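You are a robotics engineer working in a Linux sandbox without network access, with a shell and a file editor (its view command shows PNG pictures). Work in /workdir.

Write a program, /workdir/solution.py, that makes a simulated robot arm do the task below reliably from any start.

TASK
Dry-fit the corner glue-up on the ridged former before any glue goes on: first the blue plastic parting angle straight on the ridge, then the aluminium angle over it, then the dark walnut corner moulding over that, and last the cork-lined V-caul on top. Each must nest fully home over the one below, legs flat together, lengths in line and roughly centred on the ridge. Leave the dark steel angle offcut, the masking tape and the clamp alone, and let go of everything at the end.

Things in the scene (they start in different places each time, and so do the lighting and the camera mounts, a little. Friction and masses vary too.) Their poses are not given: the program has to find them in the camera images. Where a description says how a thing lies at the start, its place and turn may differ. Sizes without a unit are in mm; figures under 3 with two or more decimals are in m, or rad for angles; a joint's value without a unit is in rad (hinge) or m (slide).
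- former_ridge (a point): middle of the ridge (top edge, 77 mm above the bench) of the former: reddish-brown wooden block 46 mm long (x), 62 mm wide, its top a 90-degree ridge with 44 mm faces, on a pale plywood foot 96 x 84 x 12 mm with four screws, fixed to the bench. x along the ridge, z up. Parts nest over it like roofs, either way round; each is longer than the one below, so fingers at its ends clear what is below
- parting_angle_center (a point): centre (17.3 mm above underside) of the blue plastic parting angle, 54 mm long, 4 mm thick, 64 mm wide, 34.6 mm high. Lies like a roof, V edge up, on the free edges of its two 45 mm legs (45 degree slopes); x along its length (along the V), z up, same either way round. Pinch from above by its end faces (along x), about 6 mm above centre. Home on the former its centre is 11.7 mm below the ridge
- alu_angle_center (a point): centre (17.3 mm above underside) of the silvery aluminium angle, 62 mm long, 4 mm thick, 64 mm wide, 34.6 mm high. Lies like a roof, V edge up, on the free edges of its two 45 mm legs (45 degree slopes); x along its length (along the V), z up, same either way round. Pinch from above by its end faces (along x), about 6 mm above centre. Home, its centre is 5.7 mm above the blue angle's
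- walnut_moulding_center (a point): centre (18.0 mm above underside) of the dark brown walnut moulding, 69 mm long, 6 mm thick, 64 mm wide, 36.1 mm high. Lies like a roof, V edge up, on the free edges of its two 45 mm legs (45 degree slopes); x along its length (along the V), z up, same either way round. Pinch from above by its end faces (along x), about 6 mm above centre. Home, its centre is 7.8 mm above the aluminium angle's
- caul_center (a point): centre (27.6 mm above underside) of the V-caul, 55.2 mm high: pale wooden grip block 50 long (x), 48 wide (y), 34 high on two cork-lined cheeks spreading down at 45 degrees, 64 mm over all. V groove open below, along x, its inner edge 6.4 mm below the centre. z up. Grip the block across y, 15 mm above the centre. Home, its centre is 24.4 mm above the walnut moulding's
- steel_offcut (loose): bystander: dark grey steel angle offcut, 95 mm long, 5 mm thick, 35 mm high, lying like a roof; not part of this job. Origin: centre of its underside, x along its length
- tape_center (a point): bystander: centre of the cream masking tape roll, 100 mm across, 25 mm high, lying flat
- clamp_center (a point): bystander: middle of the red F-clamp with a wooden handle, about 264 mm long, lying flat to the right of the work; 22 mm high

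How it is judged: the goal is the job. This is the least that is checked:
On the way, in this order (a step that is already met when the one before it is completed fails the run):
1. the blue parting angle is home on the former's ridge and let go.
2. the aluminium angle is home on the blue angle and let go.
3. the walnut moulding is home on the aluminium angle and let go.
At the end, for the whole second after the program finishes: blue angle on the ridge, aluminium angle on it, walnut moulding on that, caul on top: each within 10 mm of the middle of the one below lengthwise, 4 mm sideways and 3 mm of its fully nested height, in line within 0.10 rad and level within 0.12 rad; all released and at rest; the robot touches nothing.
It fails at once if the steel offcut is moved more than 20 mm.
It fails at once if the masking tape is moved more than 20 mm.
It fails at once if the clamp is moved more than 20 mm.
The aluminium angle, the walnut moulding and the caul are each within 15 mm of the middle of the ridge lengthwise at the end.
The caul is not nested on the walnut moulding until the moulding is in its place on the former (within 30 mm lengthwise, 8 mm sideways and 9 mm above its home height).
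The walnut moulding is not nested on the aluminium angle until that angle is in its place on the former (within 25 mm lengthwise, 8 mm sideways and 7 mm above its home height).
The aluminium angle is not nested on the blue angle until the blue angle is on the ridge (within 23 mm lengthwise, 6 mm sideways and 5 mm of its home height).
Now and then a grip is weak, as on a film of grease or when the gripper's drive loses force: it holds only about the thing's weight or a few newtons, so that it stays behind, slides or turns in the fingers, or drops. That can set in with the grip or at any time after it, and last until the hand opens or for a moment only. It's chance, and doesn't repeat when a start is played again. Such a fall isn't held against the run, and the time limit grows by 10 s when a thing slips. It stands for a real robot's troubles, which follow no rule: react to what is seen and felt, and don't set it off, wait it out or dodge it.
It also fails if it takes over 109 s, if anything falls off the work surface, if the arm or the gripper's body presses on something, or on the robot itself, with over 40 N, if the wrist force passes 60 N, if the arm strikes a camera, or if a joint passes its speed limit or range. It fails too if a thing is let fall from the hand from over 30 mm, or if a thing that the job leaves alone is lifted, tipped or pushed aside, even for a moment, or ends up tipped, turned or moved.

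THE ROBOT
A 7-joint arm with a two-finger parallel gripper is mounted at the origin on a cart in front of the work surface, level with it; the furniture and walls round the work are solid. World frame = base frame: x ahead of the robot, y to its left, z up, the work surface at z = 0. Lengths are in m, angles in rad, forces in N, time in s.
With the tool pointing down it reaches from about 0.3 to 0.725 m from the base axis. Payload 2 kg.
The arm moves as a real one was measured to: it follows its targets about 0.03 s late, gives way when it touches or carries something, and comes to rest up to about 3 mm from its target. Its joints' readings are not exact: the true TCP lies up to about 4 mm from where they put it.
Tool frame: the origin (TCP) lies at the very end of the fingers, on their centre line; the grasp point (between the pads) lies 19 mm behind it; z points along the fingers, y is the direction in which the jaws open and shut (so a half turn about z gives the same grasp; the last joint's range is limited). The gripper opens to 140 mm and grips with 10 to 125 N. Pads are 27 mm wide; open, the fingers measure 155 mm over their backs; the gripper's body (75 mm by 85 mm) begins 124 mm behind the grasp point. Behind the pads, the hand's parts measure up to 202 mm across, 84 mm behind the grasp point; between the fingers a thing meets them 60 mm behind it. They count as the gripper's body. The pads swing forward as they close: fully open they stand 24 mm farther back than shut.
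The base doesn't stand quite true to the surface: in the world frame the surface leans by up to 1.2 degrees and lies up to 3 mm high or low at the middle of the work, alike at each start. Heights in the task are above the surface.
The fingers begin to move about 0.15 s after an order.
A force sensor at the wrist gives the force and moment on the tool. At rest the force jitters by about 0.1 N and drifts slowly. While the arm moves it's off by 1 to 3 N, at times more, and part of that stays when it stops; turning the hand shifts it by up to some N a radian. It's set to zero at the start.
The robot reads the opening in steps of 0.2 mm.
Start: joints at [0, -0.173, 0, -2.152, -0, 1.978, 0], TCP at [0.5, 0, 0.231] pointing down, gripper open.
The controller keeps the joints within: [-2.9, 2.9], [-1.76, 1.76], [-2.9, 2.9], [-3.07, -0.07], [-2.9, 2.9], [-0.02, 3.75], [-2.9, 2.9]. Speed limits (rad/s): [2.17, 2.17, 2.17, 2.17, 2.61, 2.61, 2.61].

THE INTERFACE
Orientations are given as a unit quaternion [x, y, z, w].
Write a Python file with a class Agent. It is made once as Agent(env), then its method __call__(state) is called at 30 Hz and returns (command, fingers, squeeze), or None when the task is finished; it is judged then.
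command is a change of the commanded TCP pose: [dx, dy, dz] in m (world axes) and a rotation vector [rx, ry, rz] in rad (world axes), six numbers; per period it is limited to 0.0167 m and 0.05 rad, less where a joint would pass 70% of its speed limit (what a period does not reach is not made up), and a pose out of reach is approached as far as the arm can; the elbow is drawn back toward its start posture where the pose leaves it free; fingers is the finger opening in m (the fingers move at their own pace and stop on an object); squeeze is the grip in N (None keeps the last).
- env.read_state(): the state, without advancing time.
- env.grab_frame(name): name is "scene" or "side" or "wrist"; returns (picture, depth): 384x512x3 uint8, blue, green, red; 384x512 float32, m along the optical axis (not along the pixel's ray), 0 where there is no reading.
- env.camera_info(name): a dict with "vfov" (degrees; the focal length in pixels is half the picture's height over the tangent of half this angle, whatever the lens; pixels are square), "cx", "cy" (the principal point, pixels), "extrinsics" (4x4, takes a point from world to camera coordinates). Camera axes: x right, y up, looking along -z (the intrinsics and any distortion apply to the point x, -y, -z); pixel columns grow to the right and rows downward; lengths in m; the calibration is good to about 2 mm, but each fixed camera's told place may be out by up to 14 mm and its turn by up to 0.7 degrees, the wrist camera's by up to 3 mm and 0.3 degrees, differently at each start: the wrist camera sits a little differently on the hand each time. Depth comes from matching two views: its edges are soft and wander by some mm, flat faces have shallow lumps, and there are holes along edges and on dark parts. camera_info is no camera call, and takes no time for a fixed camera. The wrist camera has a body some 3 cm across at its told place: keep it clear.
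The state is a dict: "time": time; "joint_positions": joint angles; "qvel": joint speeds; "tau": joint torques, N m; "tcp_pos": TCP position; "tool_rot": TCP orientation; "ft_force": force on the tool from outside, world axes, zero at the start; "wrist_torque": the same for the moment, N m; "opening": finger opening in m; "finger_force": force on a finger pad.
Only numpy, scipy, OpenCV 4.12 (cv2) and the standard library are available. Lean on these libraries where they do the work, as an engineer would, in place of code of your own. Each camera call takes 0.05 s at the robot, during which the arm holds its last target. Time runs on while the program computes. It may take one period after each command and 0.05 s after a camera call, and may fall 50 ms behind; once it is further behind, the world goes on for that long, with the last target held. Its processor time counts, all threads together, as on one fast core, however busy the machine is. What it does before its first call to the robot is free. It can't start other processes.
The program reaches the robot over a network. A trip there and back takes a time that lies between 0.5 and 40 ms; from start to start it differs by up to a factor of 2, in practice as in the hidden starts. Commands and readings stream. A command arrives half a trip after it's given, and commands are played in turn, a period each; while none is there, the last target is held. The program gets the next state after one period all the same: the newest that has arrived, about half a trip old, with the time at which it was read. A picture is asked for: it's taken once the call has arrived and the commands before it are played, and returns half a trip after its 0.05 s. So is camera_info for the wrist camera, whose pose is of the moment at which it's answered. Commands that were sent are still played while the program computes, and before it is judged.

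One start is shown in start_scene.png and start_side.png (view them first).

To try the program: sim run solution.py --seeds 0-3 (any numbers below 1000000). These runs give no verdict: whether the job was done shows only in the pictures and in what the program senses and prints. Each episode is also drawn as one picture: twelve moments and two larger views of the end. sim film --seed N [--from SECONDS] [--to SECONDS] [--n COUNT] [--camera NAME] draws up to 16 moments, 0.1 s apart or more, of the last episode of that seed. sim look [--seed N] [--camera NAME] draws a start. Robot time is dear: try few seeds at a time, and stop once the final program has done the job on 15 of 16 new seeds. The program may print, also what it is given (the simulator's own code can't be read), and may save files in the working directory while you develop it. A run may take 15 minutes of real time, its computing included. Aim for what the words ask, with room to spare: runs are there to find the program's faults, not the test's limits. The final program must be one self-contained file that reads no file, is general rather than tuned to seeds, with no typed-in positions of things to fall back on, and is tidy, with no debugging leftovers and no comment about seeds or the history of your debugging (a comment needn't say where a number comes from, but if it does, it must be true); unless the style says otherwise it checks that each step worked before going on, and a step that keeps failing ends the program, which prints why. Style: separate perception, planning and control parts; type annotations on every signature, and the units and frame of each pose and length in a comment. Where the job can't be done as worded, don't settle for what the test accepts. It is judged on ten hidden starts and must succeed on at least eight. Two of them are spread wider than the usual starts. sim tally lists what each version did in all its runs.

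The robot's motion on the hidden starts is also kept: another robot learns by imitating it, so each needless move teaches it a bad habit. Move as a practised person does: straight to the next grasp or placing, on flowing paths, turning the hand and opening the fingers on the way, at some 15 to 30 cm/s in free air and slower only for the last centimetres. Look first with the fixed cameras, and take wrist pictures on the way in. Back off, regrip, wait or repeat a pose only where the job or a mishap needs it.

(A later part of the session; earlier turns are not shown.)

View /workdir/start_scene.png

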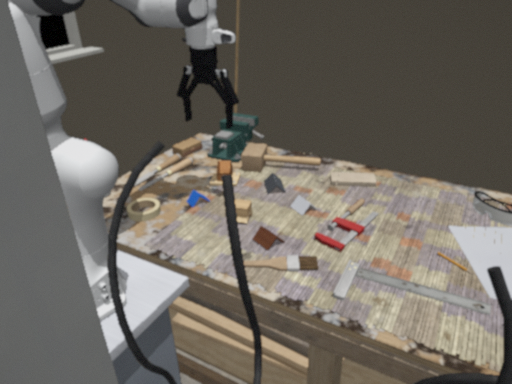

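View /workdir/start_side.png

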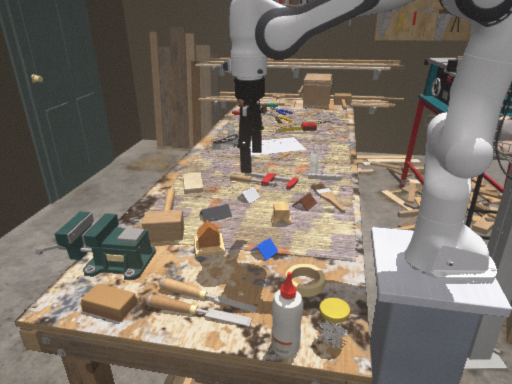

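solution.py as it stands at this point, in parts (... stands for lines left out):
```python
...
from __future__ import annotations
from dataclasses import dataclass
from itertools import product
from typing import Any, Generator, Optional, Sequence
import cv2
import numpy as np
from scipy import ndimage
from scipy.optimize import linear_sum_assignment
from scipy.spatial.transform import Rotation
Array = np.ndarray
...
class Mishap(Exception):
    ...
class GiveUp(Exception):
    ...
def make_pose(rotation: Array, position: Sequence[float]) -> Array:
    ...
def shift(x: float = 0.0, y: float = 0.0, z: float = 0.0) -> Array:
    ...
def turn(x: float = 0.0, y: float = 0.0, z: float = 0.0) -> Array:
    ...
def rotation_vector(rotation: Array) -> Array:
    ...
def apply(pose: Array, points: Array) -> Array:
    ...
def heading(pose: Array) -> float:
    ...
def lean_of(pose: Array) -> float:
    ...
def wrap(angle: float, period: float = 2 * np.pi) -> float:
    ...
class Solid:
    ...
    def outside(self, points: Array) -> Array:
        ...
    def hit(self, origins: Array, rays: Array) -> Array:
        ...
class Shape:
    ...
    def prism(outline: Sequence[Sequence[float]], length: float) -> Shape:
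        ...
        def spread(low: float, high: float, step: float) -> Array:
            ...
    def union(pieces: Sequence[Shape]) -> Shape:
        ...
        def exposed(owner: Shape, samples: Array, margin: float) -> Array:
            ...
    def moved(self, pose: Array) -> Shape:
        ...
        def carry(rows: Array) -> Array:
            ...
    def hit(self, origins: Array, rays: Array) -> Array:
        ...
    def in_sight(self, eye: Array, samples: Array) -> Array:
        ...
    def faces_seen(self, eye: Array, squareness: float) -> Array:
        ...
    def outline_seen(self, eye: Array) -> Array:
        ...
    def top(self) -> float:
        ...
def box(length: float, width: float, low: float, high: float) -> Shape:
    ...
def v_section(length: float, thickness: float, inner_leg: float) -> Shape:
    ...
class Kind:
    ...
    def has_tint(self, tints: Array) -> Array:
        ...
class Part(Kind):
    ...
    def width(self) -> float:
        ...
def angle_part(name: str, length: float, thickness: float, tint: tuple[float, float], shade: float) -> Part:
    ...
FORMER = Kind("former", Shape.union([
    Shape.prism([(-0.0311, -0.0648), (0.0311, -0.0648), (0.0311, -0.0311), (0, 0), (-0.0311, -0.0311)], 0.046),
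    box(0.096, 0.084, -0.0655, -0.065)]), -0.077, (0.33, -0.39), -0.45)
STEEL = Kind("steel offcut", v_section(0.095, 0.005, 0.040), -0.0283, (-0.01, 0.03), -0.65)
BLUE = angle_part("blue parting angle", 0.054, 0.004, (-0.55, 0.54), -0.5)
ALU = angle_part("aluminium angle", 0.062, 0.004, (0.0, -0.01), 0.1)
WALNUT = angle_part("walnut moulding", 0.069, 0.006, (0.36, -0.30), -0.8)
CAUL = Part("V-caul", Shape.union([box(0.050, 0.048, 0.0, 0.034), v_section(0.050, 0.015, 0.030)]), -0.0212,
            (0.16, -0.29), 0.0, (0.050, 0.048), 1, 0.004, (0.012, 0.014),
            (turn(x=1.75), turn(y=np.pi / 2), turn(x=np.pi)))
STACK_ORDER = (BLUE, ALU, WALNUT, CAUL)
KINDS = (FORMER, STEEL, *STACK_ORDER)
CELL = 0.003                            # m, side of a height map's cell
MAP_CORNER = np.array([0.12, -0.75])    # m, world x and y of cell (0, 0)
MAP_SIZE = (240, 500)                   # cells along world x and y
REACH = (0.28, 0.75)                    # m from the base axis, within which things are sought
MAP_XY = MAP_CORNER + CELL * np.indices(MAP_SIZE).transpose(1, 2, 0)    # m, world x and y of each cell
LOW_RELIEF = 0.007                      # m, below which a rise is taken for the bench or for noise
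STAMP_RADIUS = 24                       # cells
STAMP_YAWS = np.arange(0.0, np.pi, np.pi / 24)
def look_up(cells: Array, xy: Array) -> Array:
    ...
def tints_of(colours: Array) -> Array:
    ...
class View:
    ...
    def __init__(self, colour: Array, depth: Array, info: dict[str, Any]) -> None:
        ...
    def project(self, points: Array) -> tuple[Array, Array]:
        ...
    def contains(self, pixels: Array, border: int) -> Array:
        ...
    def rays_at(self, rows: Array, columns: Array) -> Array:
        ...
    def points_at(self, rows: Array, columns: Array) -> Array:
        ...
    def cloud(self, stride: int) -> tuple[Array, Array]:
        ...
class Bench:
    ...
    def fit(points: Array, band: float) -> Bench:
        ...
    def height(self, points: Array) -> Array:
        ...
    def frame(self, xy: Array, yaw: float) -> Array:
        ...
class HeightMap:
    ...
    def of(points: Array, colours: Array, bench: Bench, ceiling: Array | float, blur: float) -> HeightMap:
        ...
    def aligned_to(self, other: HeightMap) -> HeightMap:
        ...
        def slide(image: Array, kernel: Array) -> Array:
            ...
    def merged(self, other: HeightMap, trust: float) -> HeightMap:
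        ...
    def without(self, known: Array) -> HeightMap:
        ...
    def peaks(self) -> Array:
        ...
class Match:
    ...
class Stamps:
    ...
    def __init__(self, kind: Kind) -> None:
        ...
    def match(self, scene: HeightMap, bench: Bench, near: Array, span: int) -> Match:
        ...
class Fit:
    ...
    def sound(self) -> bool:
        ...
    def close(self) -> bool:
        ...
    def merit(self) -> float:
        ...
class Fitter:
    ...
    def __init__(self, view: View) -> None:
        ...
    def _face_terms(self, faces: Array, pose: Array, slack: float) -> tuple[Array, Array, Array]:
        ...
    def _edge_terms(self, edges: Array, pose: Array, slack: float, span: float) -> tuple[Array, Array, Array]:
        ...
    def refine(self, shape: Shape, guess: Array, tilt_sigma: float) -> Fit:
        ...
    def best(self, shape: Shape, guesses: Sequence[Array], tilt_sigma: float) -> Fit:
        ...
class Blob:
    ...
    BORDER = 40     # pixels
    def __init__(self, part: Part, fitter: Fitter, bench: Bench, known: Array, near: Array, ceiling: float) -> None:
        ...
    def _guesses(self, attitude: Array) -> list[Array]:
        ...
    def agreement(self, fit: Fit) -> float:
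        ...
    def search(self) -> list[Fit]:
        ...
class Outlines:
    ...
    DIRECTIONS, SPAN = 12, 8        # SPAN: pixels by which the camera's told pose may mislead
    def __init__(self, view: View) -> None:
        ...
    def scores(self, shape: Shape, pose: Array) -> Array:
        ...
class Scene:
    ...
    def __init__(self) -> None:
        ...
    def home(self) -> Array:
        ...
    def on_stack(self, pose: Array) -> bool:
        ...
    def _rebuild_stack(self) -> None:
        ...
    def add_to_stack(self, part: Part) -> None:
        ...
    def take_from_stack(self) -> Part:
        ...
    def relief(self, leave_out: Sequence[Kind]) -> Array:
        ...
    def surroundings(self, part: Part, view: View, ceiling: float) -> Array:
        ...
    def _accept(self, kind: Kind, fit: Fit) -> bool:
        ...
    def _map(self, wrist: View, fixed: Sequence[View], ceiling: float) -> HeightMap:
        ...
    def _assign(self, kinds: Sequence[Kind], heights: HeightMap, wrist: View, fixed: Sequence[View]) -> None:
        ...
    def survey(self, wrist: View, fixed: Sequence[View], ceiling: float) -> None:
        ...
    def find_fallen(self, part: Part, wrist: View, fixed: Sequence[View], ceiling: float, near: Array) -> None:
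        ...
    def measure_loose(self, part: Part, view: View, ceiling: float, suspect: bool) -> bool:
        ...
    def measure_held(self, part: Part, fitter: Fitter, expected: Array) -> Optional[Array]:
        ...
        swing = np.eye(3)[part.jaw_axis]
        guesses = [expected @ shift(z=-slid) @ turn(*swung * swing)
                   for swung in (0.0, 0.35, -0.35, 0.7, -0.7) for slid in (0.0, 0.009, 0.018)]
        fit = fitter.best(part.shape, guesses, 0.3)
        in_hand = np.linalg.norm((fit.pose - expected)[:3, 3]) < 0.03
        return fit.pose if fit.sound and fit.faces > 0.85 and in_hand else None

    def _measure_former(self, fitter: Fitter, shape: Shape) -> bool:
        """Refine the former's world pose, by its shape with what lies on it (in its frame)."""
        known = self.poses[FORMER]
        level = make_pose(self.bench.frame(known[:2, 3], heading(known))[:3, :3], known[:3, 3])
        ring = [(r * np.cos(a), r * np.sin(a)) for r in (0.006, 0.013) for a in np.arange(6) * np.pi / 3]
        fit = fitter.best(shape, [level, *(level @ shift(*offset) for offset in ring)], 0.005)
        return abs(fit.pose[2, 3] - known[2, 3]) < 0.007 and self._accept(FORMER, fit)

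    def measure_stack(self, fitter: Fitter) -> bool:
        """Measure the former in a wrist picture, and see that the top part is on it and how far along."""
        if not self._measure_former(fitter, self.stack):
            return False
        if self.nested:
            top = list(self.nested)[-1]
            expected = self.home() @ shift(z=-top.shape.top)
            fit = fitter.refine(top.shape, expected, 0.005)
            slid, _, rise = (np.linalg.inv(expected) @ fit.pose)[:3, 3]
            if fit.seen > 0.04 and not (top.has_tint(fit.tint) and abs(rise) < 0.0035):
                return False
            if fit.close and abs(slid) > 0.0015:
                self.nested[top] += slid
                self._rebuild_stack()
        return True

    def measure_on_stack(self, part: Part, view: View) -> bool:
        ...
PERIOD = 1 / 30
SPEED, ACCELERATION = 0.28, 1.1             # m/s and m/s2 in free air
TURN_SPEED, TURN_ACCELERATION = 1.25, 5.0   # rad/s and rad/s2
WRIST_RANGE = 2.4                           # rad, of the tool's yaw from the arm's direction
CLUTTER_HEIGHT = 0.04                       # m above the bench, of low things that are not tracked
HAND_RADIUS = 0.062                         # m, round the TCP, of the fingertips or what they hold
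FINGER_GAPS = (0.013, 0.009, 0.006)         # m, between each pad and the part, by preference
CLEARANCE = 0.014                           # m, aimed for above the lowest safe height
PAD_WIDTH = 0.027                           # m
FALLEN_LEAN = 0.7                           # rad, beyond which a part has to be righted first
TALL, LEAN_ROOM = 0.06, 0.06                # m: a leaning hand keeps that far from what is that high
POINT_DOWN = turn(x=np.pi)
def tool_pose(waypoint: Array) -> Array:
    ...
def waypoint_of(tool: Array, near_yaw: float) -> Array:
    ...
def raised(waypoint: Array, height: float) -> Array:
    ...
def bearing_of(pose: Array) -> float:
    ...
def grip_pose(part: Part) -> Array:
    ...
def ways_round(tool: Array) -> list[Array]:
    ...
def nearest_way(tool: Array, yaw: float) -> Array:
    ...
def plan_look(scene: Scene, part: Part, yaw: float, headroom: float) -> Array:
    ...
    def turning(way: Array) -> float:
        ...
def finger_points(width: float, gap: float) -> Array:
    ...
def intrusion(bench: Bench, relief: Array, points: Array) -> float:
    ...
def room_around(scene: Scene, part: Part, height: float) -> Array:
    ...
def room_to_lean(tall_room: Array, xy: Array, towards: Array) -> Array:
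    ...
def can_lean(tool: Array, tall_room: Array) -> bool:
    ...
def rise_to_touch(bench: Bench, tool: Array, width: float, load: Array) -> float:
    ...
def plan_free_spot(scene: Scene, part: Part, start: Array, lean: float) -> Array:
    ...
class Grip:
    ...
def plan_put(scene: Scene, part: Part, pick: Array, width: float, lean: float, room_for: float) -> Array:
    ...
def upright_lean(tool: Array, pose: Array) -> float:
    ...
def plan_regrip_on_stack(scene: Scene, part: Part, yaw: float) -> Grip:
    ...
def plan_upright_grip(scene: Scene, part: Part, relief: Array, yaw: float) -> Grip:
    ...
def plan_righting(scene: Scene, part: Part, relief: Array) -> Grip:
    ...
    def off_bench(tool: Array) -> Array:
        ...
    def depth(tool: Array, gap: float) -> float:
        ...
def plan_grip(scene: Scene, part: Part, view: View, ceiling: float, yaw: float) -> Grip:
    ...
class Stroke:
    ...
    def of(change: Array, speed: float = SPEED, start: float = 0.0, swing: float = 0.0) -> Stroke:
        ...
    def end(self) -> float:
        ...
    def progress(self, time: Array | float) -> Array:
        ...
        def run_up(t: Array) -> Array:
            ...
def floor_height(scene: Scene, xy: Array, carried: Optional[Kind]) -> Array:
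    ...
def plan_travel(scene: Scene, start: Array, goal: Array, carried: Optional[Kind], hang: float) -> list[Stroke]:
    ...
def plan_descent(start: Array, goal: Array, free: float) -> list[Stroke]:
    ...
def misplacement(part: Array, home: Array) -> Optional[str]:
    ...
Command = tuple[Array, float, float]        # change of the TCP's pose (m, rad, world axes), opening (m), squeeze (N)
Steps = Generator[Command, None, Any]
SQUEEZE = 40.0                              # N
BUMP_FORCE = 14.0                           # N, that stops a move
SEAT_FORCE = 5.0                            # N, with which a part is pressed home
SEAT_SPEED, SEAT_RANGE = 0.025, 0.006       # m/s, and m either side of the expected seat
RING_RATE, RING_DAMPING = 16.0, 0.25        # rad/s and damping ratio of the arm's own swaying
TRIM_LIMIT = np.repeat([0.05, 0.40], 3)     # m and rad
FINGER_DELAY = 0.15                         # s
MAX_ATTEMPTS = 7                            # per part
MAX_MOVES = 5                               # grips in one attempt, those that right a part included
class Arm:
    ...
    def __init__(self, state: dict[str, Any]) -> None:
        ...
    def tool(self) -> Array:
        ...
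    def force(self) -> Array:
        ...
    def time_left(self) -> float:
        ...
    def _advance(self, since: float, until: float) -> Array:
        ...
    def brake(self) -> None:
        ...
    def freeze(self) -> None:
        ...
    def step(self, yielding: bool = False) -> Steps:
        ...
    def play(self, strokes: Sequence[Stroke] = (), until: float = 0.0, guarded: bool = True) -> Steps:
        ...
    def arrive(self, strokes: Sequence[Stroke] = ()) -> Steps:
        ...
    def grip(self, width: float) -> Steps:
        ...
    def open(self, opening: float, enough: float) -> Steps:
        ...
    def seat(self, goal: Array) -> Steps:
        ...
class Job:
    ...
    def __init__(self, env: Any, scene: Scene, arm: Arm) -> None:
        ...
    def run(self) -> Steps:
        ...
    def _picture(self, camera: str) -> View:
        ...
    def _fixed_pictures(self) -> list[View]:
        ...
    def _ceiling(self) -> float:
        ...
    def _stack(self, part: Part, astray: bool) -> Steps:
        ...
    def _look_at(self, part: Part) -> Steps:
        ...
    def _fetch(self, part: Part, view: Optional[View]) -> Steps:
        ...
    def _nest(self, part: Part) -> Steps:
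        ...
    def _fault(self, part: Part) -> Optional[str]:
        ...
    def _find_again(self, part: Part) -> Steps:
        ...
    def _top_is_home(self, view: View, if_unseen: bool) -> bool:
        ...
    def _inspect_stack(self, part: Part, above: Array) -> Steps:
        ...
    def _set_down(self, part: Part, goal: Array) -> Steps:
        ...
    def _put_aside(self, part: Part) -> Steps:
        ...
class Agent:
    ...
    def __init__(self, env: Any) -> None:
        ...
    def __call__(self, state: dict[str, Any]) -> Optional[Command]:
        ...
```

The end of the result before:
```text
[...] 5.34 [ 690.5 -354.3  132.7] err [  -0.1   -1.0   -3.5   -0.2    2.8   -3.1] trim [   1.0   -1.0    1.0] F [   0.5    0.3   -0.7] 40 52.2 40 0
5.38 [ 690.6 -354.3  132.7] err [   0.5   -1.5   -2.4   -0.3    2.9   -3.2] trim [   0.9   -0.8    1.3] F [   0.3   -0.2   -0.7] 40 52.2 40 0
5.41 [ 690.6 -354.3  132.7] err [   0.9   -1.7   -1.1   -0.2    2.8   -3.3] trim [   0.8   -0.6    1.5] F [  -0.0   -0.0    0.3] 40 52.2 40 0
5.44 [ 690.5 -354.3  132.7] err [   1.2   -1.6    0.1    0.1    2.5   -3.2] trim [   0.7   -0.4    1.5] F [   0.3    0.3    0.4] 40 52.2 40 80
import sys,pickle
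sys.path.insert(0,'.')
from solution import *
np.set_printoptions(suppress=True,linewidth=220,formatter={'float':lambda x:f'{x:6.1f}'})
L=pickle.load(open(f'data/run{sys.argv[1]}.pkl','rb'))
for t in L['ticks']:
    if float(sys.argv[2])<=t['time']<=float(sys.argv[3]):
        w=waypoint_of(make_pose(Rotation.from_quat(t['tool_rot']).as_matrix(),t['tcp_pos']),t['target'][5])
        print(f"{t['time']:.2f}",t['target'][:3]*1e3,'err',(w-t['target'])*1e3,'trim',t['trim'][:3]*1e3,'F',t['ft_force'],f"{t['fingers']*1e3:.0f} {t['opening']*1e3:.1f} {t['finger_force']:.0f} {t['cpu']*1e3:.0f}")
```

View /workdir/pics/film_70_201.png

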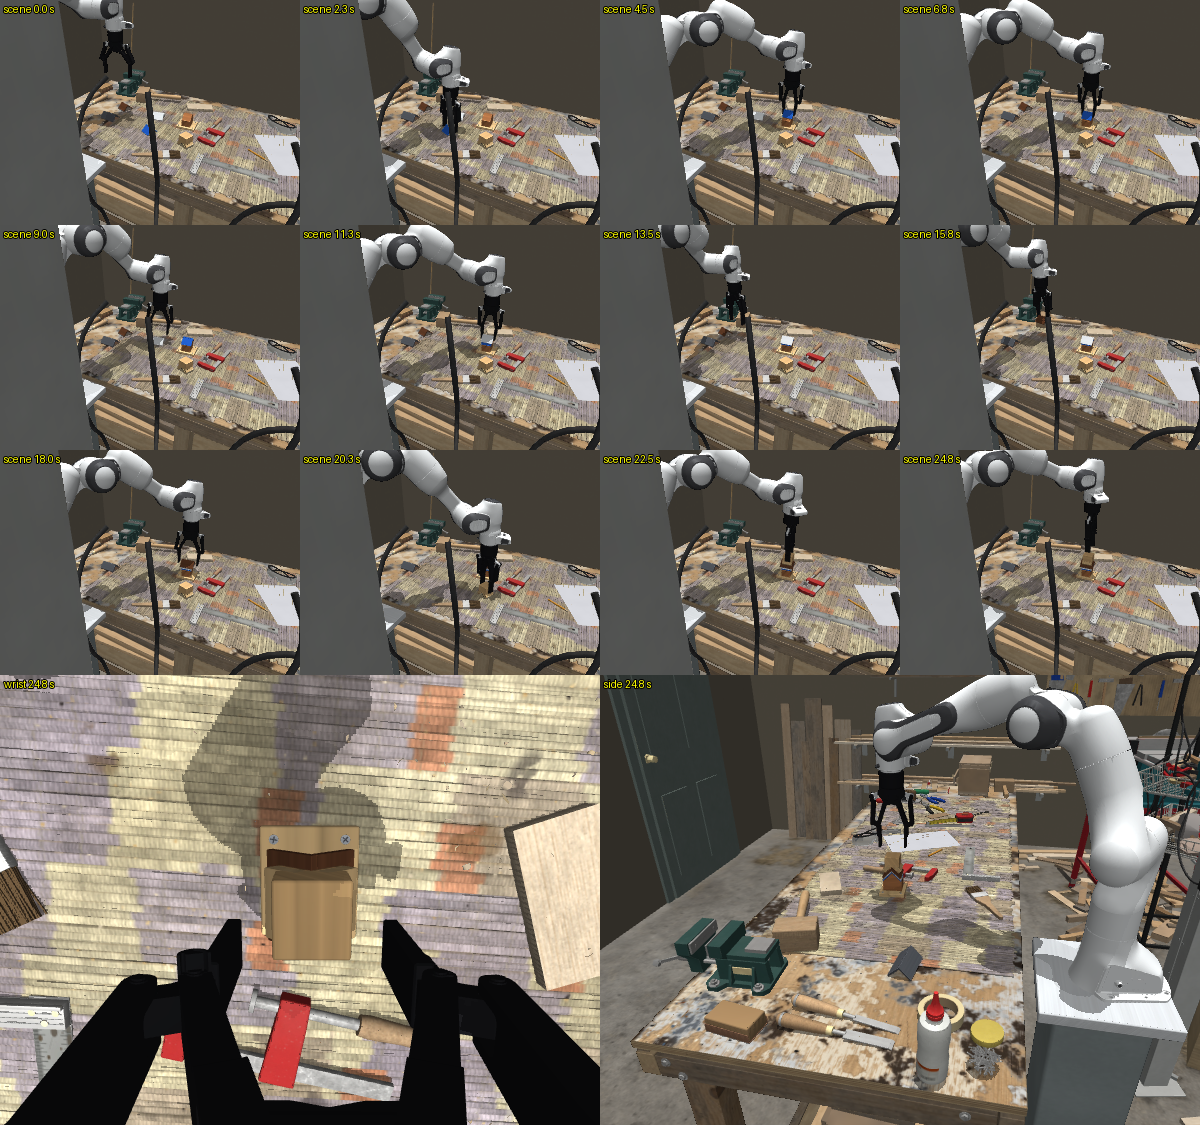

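```bash
cd /workdir && python3 - <<'E'
import pickle,numpy as np,sys
sys.path.insert(0,'.')
from solution import *
np.set_printoptions(suppress=True,precision=1,linewidth=200)
L=pickle.load(open('data/run201.pkl','rb'))
for f in L['fits']:
    if f[0]<=9: print(f[0],L['pics'][f[0]]['n'],round(L['pics'][f[0]]['st1']['time'],2),f[1],f[2][:3,3]*1e3,'->',f[3][:3,3]*1e3,'yaw %.3f'%heading(f[3]),'seen %.2f f %.2f e %.2f'%f[4:7])
for t in L['ticks']:
    if 7.0<t['time']<7.4: print(t['target']*1e3)
E
python3 dev/show.py 201 4; ls -t pics | head -3
```

```text
2 scene 0.11 former [ 606.4 -365.2   72.7] -> [ 606.4 -365.2   70.7] yaw -1.440 seen 0.01 f 1.00 e 0.00
2 scene 0.11 former [ 606.4 -365.2   72.7] -> [ 606.1 -360.4   68.1] yaw 1.612 seen 0.05 f 0.46 e 1.00
2 scene 0.11 steel offcut [474.1  51.3  20.2] -> [474.3  51.5  21.6] yaw 1.426 seen 0.99 f 0.99 e 0.98
2 scene 0.11 blue parting angle [ 447.1 -215.7   23.9] -> [ 447.3 -214.4   23.6] yaw 1.142 seen 0.99 f 0.99 e 0.91
2 scene 0.11 aluminium angle [ 612.1 -194.7   22.8] -> [ 605. -193.   23.] yaw -1.415 seen 0.08 f 1.00 e 1.00
2 scene 0.11 aluminium angle [ 612.1 -194.7   22.8] -> [ 604.9 -193.    23.2] yaw 1.733 seen 0.08 f 1.00 e 1.00
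2 scene 0.11 walnut moulding [612.1  36.3  18.9] -> [611.   37.2  21.5] yaw 1.107 seen 0.98 f 0.99 e 1.00
2 scene 0.11 V-caul [ 441.1 -422.8   18.3] -> [ 441.1 -422.8   18.3] yaw 2.749 seen 0.00 f 0.00 e 0.00
2 scene 0.11 V-caul [ 441.1 -422.8   18.3] -> [ 441.1 -422.8   18.3] yaw 1.309 seen 0.00 f 0.00 e 0.00
3 wrist 1.72 blue parting angle [ 450.1 -215.7   23.8] -> [ 449.2 -215.6   25.5] yaw 1.135 seen 1.00 f 1.00 e 1.00
4 wrist 4.0 blue parting angle [ 606.  -364.3  124.7] -> [ 604.8 -365.6  124.1] yaw -1.449 seen 1.00 f 1.00 e 1.00
4 wrist 4.0 former [ 606.4 -365.2   72.7] -> [ 608.  -365.9   73.1] yaw -1.518 seen 0.12 f 0.98 e 0.75
4 wrist 4.0 former [ 607.2 -371.1   72.7] -> [ 611.5 -365.7   73.1] yaw -1.516 seen 0.10 f 1.00 e 0.88
5 wrist 4.53 blue parting angle [ 611.5 -365.7   73.1] -> [ 607.2 -367.3   83.1] yaw -1.515 seen 0.99 f 0.99 e 1.00
5 wrist 4.53 stack [ 611.5 -365.7   73.1] -> [ 611.1 -365.4   73.4] yaw -1.509 seen 0.35 f 1.00 e 0.85
6 wrist 5.45 former [ 611.1 -365.4   73.4] -> [ 606.1 -364.7   72.7] yaw -1.524 seen 0.75 f 0.50 e 0.76
6 wrist 5.45 former [ 611.5 -371.4   73.4] -> [ 606.5 -371.8   72.9] yaw -1.563 seen 0.74 f 0.35 e 0.51
6 wrist 5.45 former [ 616.5 -368.1   73.4] -> [ 614.7 -364.7   72.5] yaw -1.540 seen 0.76 f 0.42 e 0.71
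6 wrist 5.45 former [ 616.1 -362.1   73.3] -> [ 615.9 -362.9   72.9] yaw -1.451 seen 0.77 f 0.42 e 0.62
6 wrist 5.45 former [ 610.7 -359.5   73.3] -> [ 606.7 -364.6   72.6] yaw -1.522 seen 0.75 f 0.49 e 0.72
6 wrist 5.45 former [ 605.7 -362.8   73.4] -> [ 605.9 -364.6   72.6] yaw -1.518 seen 0.75 f 0.49 e 0.73
6 wrist 5.45 former [ 606.1 -368.8   73.4] -> [ 605.8 -364.6   72.6] yaw -1.519 seen 0.76 f 0.49 e 0.74
6 wrist 5.45 former [ 611.9 -378.4   73.5] -> [ 608.5 -380.    61.8] yaw -1.416 seen 0.56 f 0.52 e 0.41
6 wrist 5.45 former [ 622.8 -371.2   73.4] -> [ 622.5 -372.    72.7] yaw -1.574 seen 0.77 f 0.26 e 0.53
6 wrist 5.45 former [ 622.  -358.3   73.2] -> [ 624.  -361.9   72.7] yaw -1.440 seen 0.82 f 0.34 e 0.60
6 wrist 5.45 former [ 610.3 -352.5   73.2] -> [ 606.6 -352.    61.7] yaw -1.472 seen 0.48 f 0.54 e 0.50
6 wrist 5.45 former [ 599.5 -359.6   73.4] -> [ 597.4 -365.1   72.9] yaw -1.511 seen 0.88 f 1.00 e 0.99
7 wrist 6.31 blue parting angle [ 598.2 -364.1  123.5] -> [ 597.2 -365.4  122.8] yaw -1.514 seen 1.00 f 0.99 e 1.00
7 wrist 6.31 former [ 597.4 -365.1   72.9] -> [ 598.  -366.1   73.4] yaw -1.509 seen 0.20 f 1.00 e 1.00
8 wrist 7.4 blue parting angle [ 598.  -366.1   73.4] -> [ 597.2 -366.    74.1] yaw -1.510 seen 0.96 f 0.99 e 1.00
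8 wrist 7.4 stack [ 598.  -366.1   73.4] -> [ 597.5 -366.2   73.4] yaw -1.510 seen 0.71 f 1.00 e 0.95
9 wrist 8.69 steel offcut [ 606.1 -182.7   22. ] -> [ 605.5 -186.7   23.5] yaw 1.726 seen 0.98 f 0.69 e 0.74
9 wrist 8.69 aluminium angle [ 606.1 -191.7   22.8] -> [ 606.2 -192.    24.8] yaw 1.730 seen 1.00 f 1.00 e 0.99
[ 599.  -365.    51.2   -7.4    2.    66.7]
[ 599.  -365.    50.4   -7.4    2.    66.7]
[ 599.  -365.    49.5   -7.4    2.    66.7]
[ 599.  -365.    49.5   -7.4    2.    66.7]
[ 599.  -365.    49.5   -7.4    2.    66.7]
[ 599.  -365.    49.5   -7.4    2.    66.7]
[ 599.  -365.    49.5   -7.4    2.    66.7]
[ 599.  -365.    49.5   -7.4    2.    66.7]
[ 599.  -365.    49.5   -7.4    2.    66.7]
[ 599.  -365.    49.5   -7.4    2.    66.7]
[ 599.  -365.    49.5   -7.4    2.    66.7]
4 [4.0, 4.0, 4.058] [0. 0. 0.] [0.4 0.  0.3]
     blue parting angle [1. 1. 1.] [ 0.6048 -0.3656  0.1241] [-0.008  0.003] -1.449 [-0.67  0.67]
     former [0.12 0.98 0.75] [ 0.608  -0.3659  0.0731] [-0.01   0.005] -1.518 [ 0.07 -0.23]
     former [0.1  1.   0.88] [ 0.6115 -0.3657  0.0731] [-0.009  0.006] -1.516 [ 0.07 -0.25]
a.png
film_70_203.png
film_70_202.png
```

View /workdir/pics/a.png

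```bash
cd /workdir && cat dev/show.py; ls data | head -100 | tr '\n' ' '; python3 - <<'E'
import pickle,cv2
L=pickle.load(open('data/run201.pkl','rb'))
cv2.imwrite('pics/b.png',cv2.vconcat([cv2.hconcat([L['pics'][i]['im'] for i in r]) for r in ((0,3),(4,7))]))
E
```

View /workdir/pics/b.png

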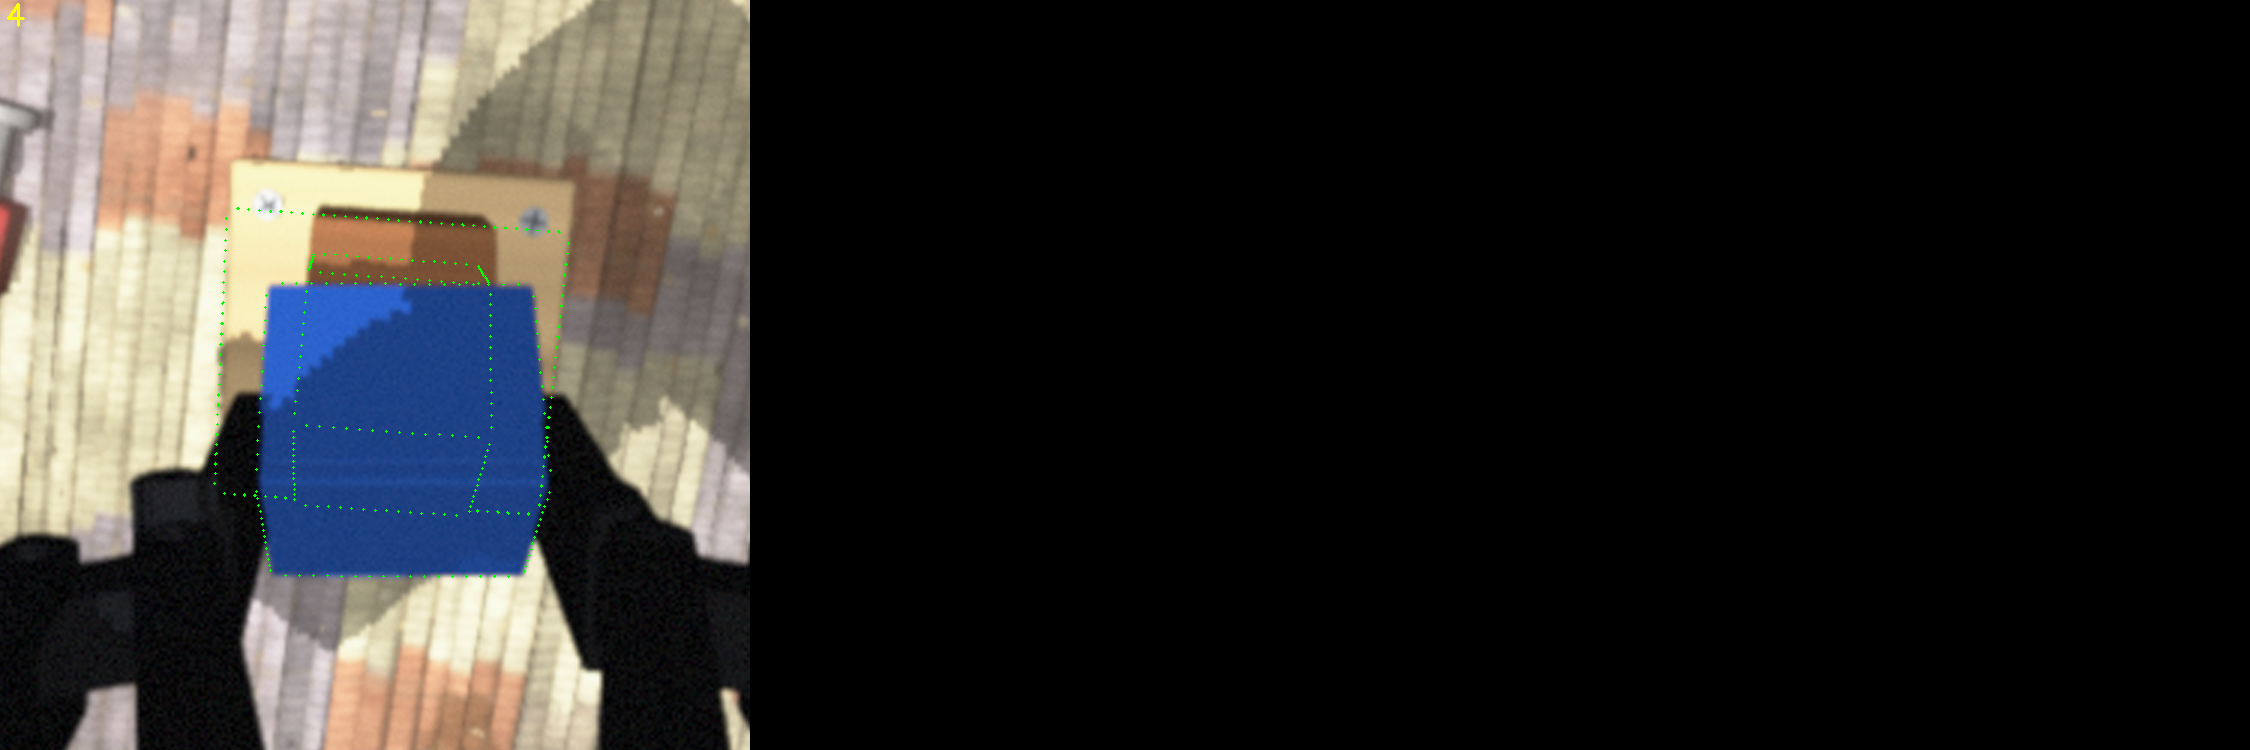

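```text
import sys,pickle
sys.path.insert(0,'.')
from solution import *
np.set_printoptions(suppress=True,linewidth=200)
L=pickle.load(open(f'data/run{sys.argv[1]}.pkl','rb'))
sel=list(map(int,sys.argv[2:]))
ims=[]
for i,p in enumerate(L['pics']):
    if p['n']!='wrist' or (sel and i not in sel): continue
    v=View(p['im'],p['dp'],p['info']); fs=[f for f in L['fits'] if f[0]==i]
    print(i,[round(p[k]['time'],3) for k in('st0','st1','st2')],((p['st1']['tcp_pos']-p['st0']['tcp_pos'])*1e3).round(1),((p['st2']['tcp_pos']-p['st1']['tcp_pos'])*1e3).round(1))
    if not fs: continue
    K=3 if sel else 2
    im=cv2.resize(v.colour,None,fx=K,fy=K,interpolation=cv2.INTER_CUBIC); best={}
    for f in fs:
        F=Fit(*f[3:7],f[9])
        if i>3: print('    ',f[1],np.round(f[4:7],2),f[3][:3,3].round(4),rotation_vector(f[3][:3,:3]@turn(z=-heading(f[3]))[:3,:3]).round(3)[:2],round(heading(f[3]),3),f[9].round(2))
        if f[1] not in best or F.merit()>best[f[1]][0].merit(): best[f[1]]=(F,f)
    for F,f in best.values():
        sh=Shape([Solid(*x) for x in f[8]],None,f[7]); e=sh.in_sight(apply(np.linalg.inv(F.pose),v.pose[:3,3]),sh.edges)
        for q in v.project(apply(F.pose,e[:,:3]))[0]: cv2.circle(im,tuple(np.rint((q+.5)*K-.5).astype(int).tolist()),1,(255,0,255) if f[1]=='stack' else (0,255,0) if F.sound else (0,0,255),-1)
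    im=im[80*K:330*K,130*K:380*K].copy(); cv2.putText(im,str(i),(5,25),0,1,(0,255,255),2); ims.append(im)
n=3 if sel else 4
while len(ims)%n: ims.append(ims[0]*0)
cv2.imwrite('pics/a.png',np.vstack([np.hstack(ims[i:i+n]) for i in range(0,len(ims),n)]))
keep run0.pkl run1.pkl run10.pkl run102.pkl run103.pkl run104.pkl run105.pkl run106.pkl run107.pkl run109.pkl run11.pkl run12.pkl run13.pkl run14.pkl run2.pkl run200.pkl run201.pkl run202.pkl run203.pkl run3.pkl run4.pkl run5.pkl run6.pkl run7.pkl run8.pkl run9.pkl s0.pkl s1.pkl s10.pkl s100.pkl s101.pkl s102.pkl s103.pkl s104.pkl s105.pkl s106.pkl s107.pkl s108.pkl s109.pkl s11.pkl s110.pkl s111.pkl s112.pkl s113.pkl s114.pkl s115.pkl s116.pkl s117.pkl s118.pkl s119.pkl s12.pkl s13.pkl s2.pkl s3.pkl s4.pkl s5.pkl s6.pkl s7.pkl s8.pkl s9.pkl
```

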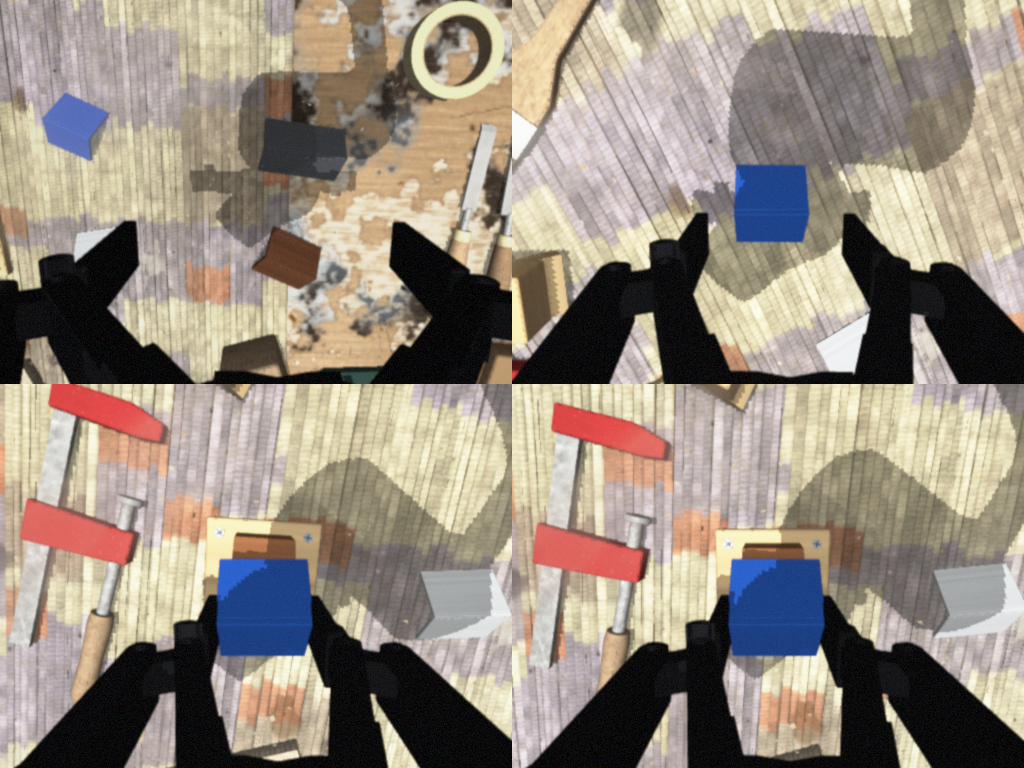

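```bash
cd /workdir && cat > dev/formertest.py <<'E'
import pickle,sys,glob,time
sys.path.insert(0,'.')
from solution import *
import os
np.set_printoptions(suppress=True,precision=1,linewidth=200)
if not os.path.exists('data/heldblue.pk'):
    C=[]
    for fn in sorted(glob.glob('data/run*.pkl')):
        L=pickle.load(open(fn,'rb'))
        first=[f for f in L['fits'] if f[1]=='former' and f[0]>3 and L['pics'][f[0]]['st1']['finger_force']>20]
        st=[f for f in L['fits'] if f[1]=='stack' and f[4]>.5 and f[5]>.95 and f[6]>.85]
        sv=[f for f in L['fits'] if f[1]=='former' and f[0]==2]
        if not first or not st: continue
        p=L['pics'][first[0][0]]
        if p['dp'] is None: continue
        print(fn,'guess err',(np.linalg.inv(st[0][3])@first[0][2])[:3,3]*1e3,round(wrap(heading(first[0][2])-heading(st[0][3]),np.pi),2),'survey seen',round(sv[0][4],2))
        C.append((fn,p['im'],p['dp'],p['info'],st[0][3],L['pics'][0]))
    pickle.dump(C,open('data/heldblue.pk','wb'))
C=pickle.load(open('data/heldblue.pk','rb'))
rng=np.random.default_rng(1); sc=Scene()
tot=bad=rej=0; T=[]
for fn,im,dp,info,true,p0 in C:
    sc.bench=Bench.fit(View(p0['im'],p0['dp'],p0['info']).cloud(2)[0],0.0012)
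    F=Fitter(View(im,dp,info)); res=''
    for k in range(12):
        d=rng.uniform(-.016,.016,2)
        sc.poses={FORMER:true@shift(*d,rng.uniform(-.003,.003))@turn(z=rng.uniform(-.12,.12))}; sc.measured=set()
        t=time.process_time(); ok=sc.measure_stack(F); T.append(time.process_time()-t)
        e=(np.linalg.inv(true)@sc.poses[FORMER])[:3,3]; tot+=1
        if not ok: rej+=1; res+='r'
        elif np.abs(e).max()>.003: bad+=1; res+='X(%d,%d)'%tuple(e[:2]*1e3)
        else: res+='.'
    print(fn,res)
print(tot,'bad',bad,'rej',rej,'time',np.mean(T).round(3),np.max(T).round(3))
E
python3 dev/formertest.py
```

```text
data/run102.pkl guess err [0. 0. 0.] 0.0 survey seen 0.0
data/run103.pkl guess err [ 0.7 -1.   0.5] 0.01 survey seen 0.02
data/run104.pkl guess err [0. 0. 0.] 0.0 survey seen 0.64
data/run105.pkl guess err [0.1 0.1 0.3] 0.0 survey seen 0.65
Traceback (most recent call last):
  File "/workdir/dev/formertest.py", line 9, in <module>
    L=pickle.load(open(fn,'rb'))
_pickle.UnpicklingError: pickle data was truncated
```

```bash
cd /workdir && rm data/run106.pkl; python3 dev/formertest.py
```

```text
data/run102.pkl guess err [0. 0. 0.] 0.0 survey seen 0.0
data/run103.pkl guess err [ 0.7 -1.   0.5] 0.01 survey seen 0.02
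data/run104.pkl guess err [0. 0. 0.] 0.0 survey seen 0.64
data/run105.pkl guess err [0.1 0.1 0.3] 0.0 survey seen 0.65
data/run107.pkl guess err [0.3 0.7 0.5] 0.0 survey seen 0.78
data/run109.pkl guess err [-3.9  3.7 -0.1] 0.01 survey seen 0.77
data/run11.pkl guess err [ 4.1  0.7 -0.3] -0.0 survey seen 0.88
data/run12.pkl guess err [0.5 1.2 0.2] 0.0 survey seen 0.74
data/run13.pkl guess err [-0.2 -0.6 -0.2] -0.0 survey seen 0.73
data/run14.pkl guess err [-2.  -1.8 -0.6] 0.03 survey seen 0.92
data/run200.pkl guess err [ 0.9 -1.3 -0.5] 0.0 survey seen 0.87
data/run201.pkl guess err [-0.5  9.  -0.7] 0.07 survey seen 0.01
data/run202.pkl guess err [ 0.3  2.8 -1.6] -0.04 survey seen 0.91
data/run203.pkl guess err [-3.3  0.4 -1.2] 0.08 survey seen 0.0
data/run3.pkl guess err [-0.9  0.8  0.5] 0.07 survey seen 0.17
data/run9.pkl guess err [ 0.8 -0.5 -0.6] -0.01 survey seen 0.2
data/run102.pkl ......rr....
data/run103.pkl ............
data/run104.pkl ...r.....r..
data/run105.pkl ..........X(0,-10).
data/run107.pkl ......r..r..
data/run109.pkl ....r......r
data/run11.pkl .X(-6,0)...X(1,-10)X(1,-10).X(0,-10)X(0,-10)X(-6,0).
data/run12.pkl ..........r.
data/run13.pkl .X(0,-11)..r..X(0,-11)r..X(0,-11)
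data/run14.pkl ...........r
data/run200.pkl .....X(0,-10).X(0,-11).r..
data/run201.pkl ..X(0,14)X(0,13)X(0,9).X(0,10).....
data/run202.pkl ..X(0,11)......rr.
data/run203.pkl ............
data/run3.pkl ........r..r
data/run9.pkl ...........r
192 bad 17 rej 18 time 0.056 0.272
```

```bash
cd /workdir && python3 - <<'E'
s=open('solution.py').read()
def R(a,b):
    global s
    assert s.count(a)==1,(s.count(a),a)
    s=s.replace(a,b)
R('''    def _measure_former(self, fitter: Fitter, shape: Shape) -> bool:
        """Refine the former's world pose, by its shape with what lies on it (in its frame)."""
''','''    def _measure_former(self, fitter: Fitter, shape: Shape, rough: bool = False) -> bool:
        """Refine the former's world pose, by its shape with what lies on it (in its frame).

        From a `rough` pose the foot's edge can be taken for the block's, so shifted fits are compared too.
        """
''')
R('''for offset in ring)], 0.005)
''','''for offset in ring)], 0.005)
        if rough:
            level = make_pose(self.bench.frame(fit.pose[:2, 3], heading(fit.pose))[:3, :3], fit.pose[:3, 3])
            level[2, 3] = known[2, 3]
            offsets = [(0.0, y) for y in (-0.021, -0.015, -0.01, -0.005, 0.005, 0.01, 0.015, 0.021)]
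            offsets += [(-0.006, 0.0), (0.006, 0.0)]
            fit = max([fit, *(fitter.refine(shape, level @ shift(*offset), 0.005) for offset in offsets)], key=Fit.merit)
''')
R('''        if not self._measure_former(fitter, self.stack):
            return False
        if self.nested''','''        if not self._measure_former(fitter, self.stack, rough=not self.nested):
            return False
        if self.nested''')
open('solution.py','w').write(s)
E
python3 dev/formertest.py
```

```text
data/run102.pkl ......rr....
data/run103.pkl ............
data/run104.pkl ...r........
data/run105.pkl ............
data/run107.pkl ......r..r..
data/run109.pkl ....r......r
data/run11.pkl ............
data/run12.pkl ..........r.
data/run13.pkl ............
data/run14.pkl ...........r
data/run200.pkl ............
data/run201.pkl ............
data/run202.pkl .........r..
data/run203.pkl ............
data/run3.pkl ........r..r
data/run9.pkl ...........r
192 bad 0 rej 13 time 0.1 0.419
```

```bash
cd /workdir && python3 - <<'E'
s=open('solution.py').read()
i=s.index('        known = self.poses[FORMER]\n        level'); j=s.index('        return abs(fit.pose[2, 3] - known[2, 3])')
s=s[:i]+'''        known = self.poses[FORMER]

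        def guesses(pose: Array, offsets: Sequence[tuple[float, float]]) -> list[Array]:
            """A world pose, levelled at the known height, shifted by each offset (m, own x and y)."""
            level = make_pose(self.bench.frame(pose[:2, 3], heading(pose))[:3, :3], [*pose[:2, 3], known[2, 3]])
            return [level @ shift(*offset) for offset in offsets]

        ring = [(r * np.cos(a), r * np.sin(a)) for r in (0.006, 0.013) for a in np.arange(6) * np.pi / 3]
        fit = fitter.best(shape, guesses(known, [(0.0, 0.0), *ring]), 0.005)
        if rough:
            cross = [(-0.006, 0.0), (0.006, 0.0), *((0.0, 0.005 * step) for step in range(-4, 5) if step)]
            fit = max([fit, *(fitter.refine(shape, guess, 0.005) for guess in guesses(fit.pose, cross))], key=Fit.merit)
'''+s[j:]
open('solution.py','w').write(s)
E
sed -i "s/if not ok: rej+=1; res+='r'/if not ok: rej+=1; res+='r(%d,%d)'%tuple(d*1e3)/" dev/formertest.py; python3 dev/formertest.py;  awk 'length>120{print FNR": "length": "$0}' solution.py
```

```text
data/run102.pkl ......r(14,7)r(-10,15)....
data/run103.pkl ............
data/run104.pkl ...r(15,-8)........
data/run105.pkl ............
data/run107.pkl ......r(-14,-10)..r(-14,-10)..
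data/run109.pkl ....r(-15,-13)......r(-14,9)
data/run11.pkl ............
data/run12.pkl ..........r(-12,14).
data/run13.pkl ............
data/run14.pkl ...........r(12,-12)
data/run200.pkl ............
data/run201.pkl ............
data/run202.pkl .........r(11,13)..
data/run203.pkl ............
data/run3.pkl ........r(-14,-14)..r(-10,-13)
data/run9.pkl ...........r(-13,-11)
192 bad 0 rej 13 time 0.1 0.416
```

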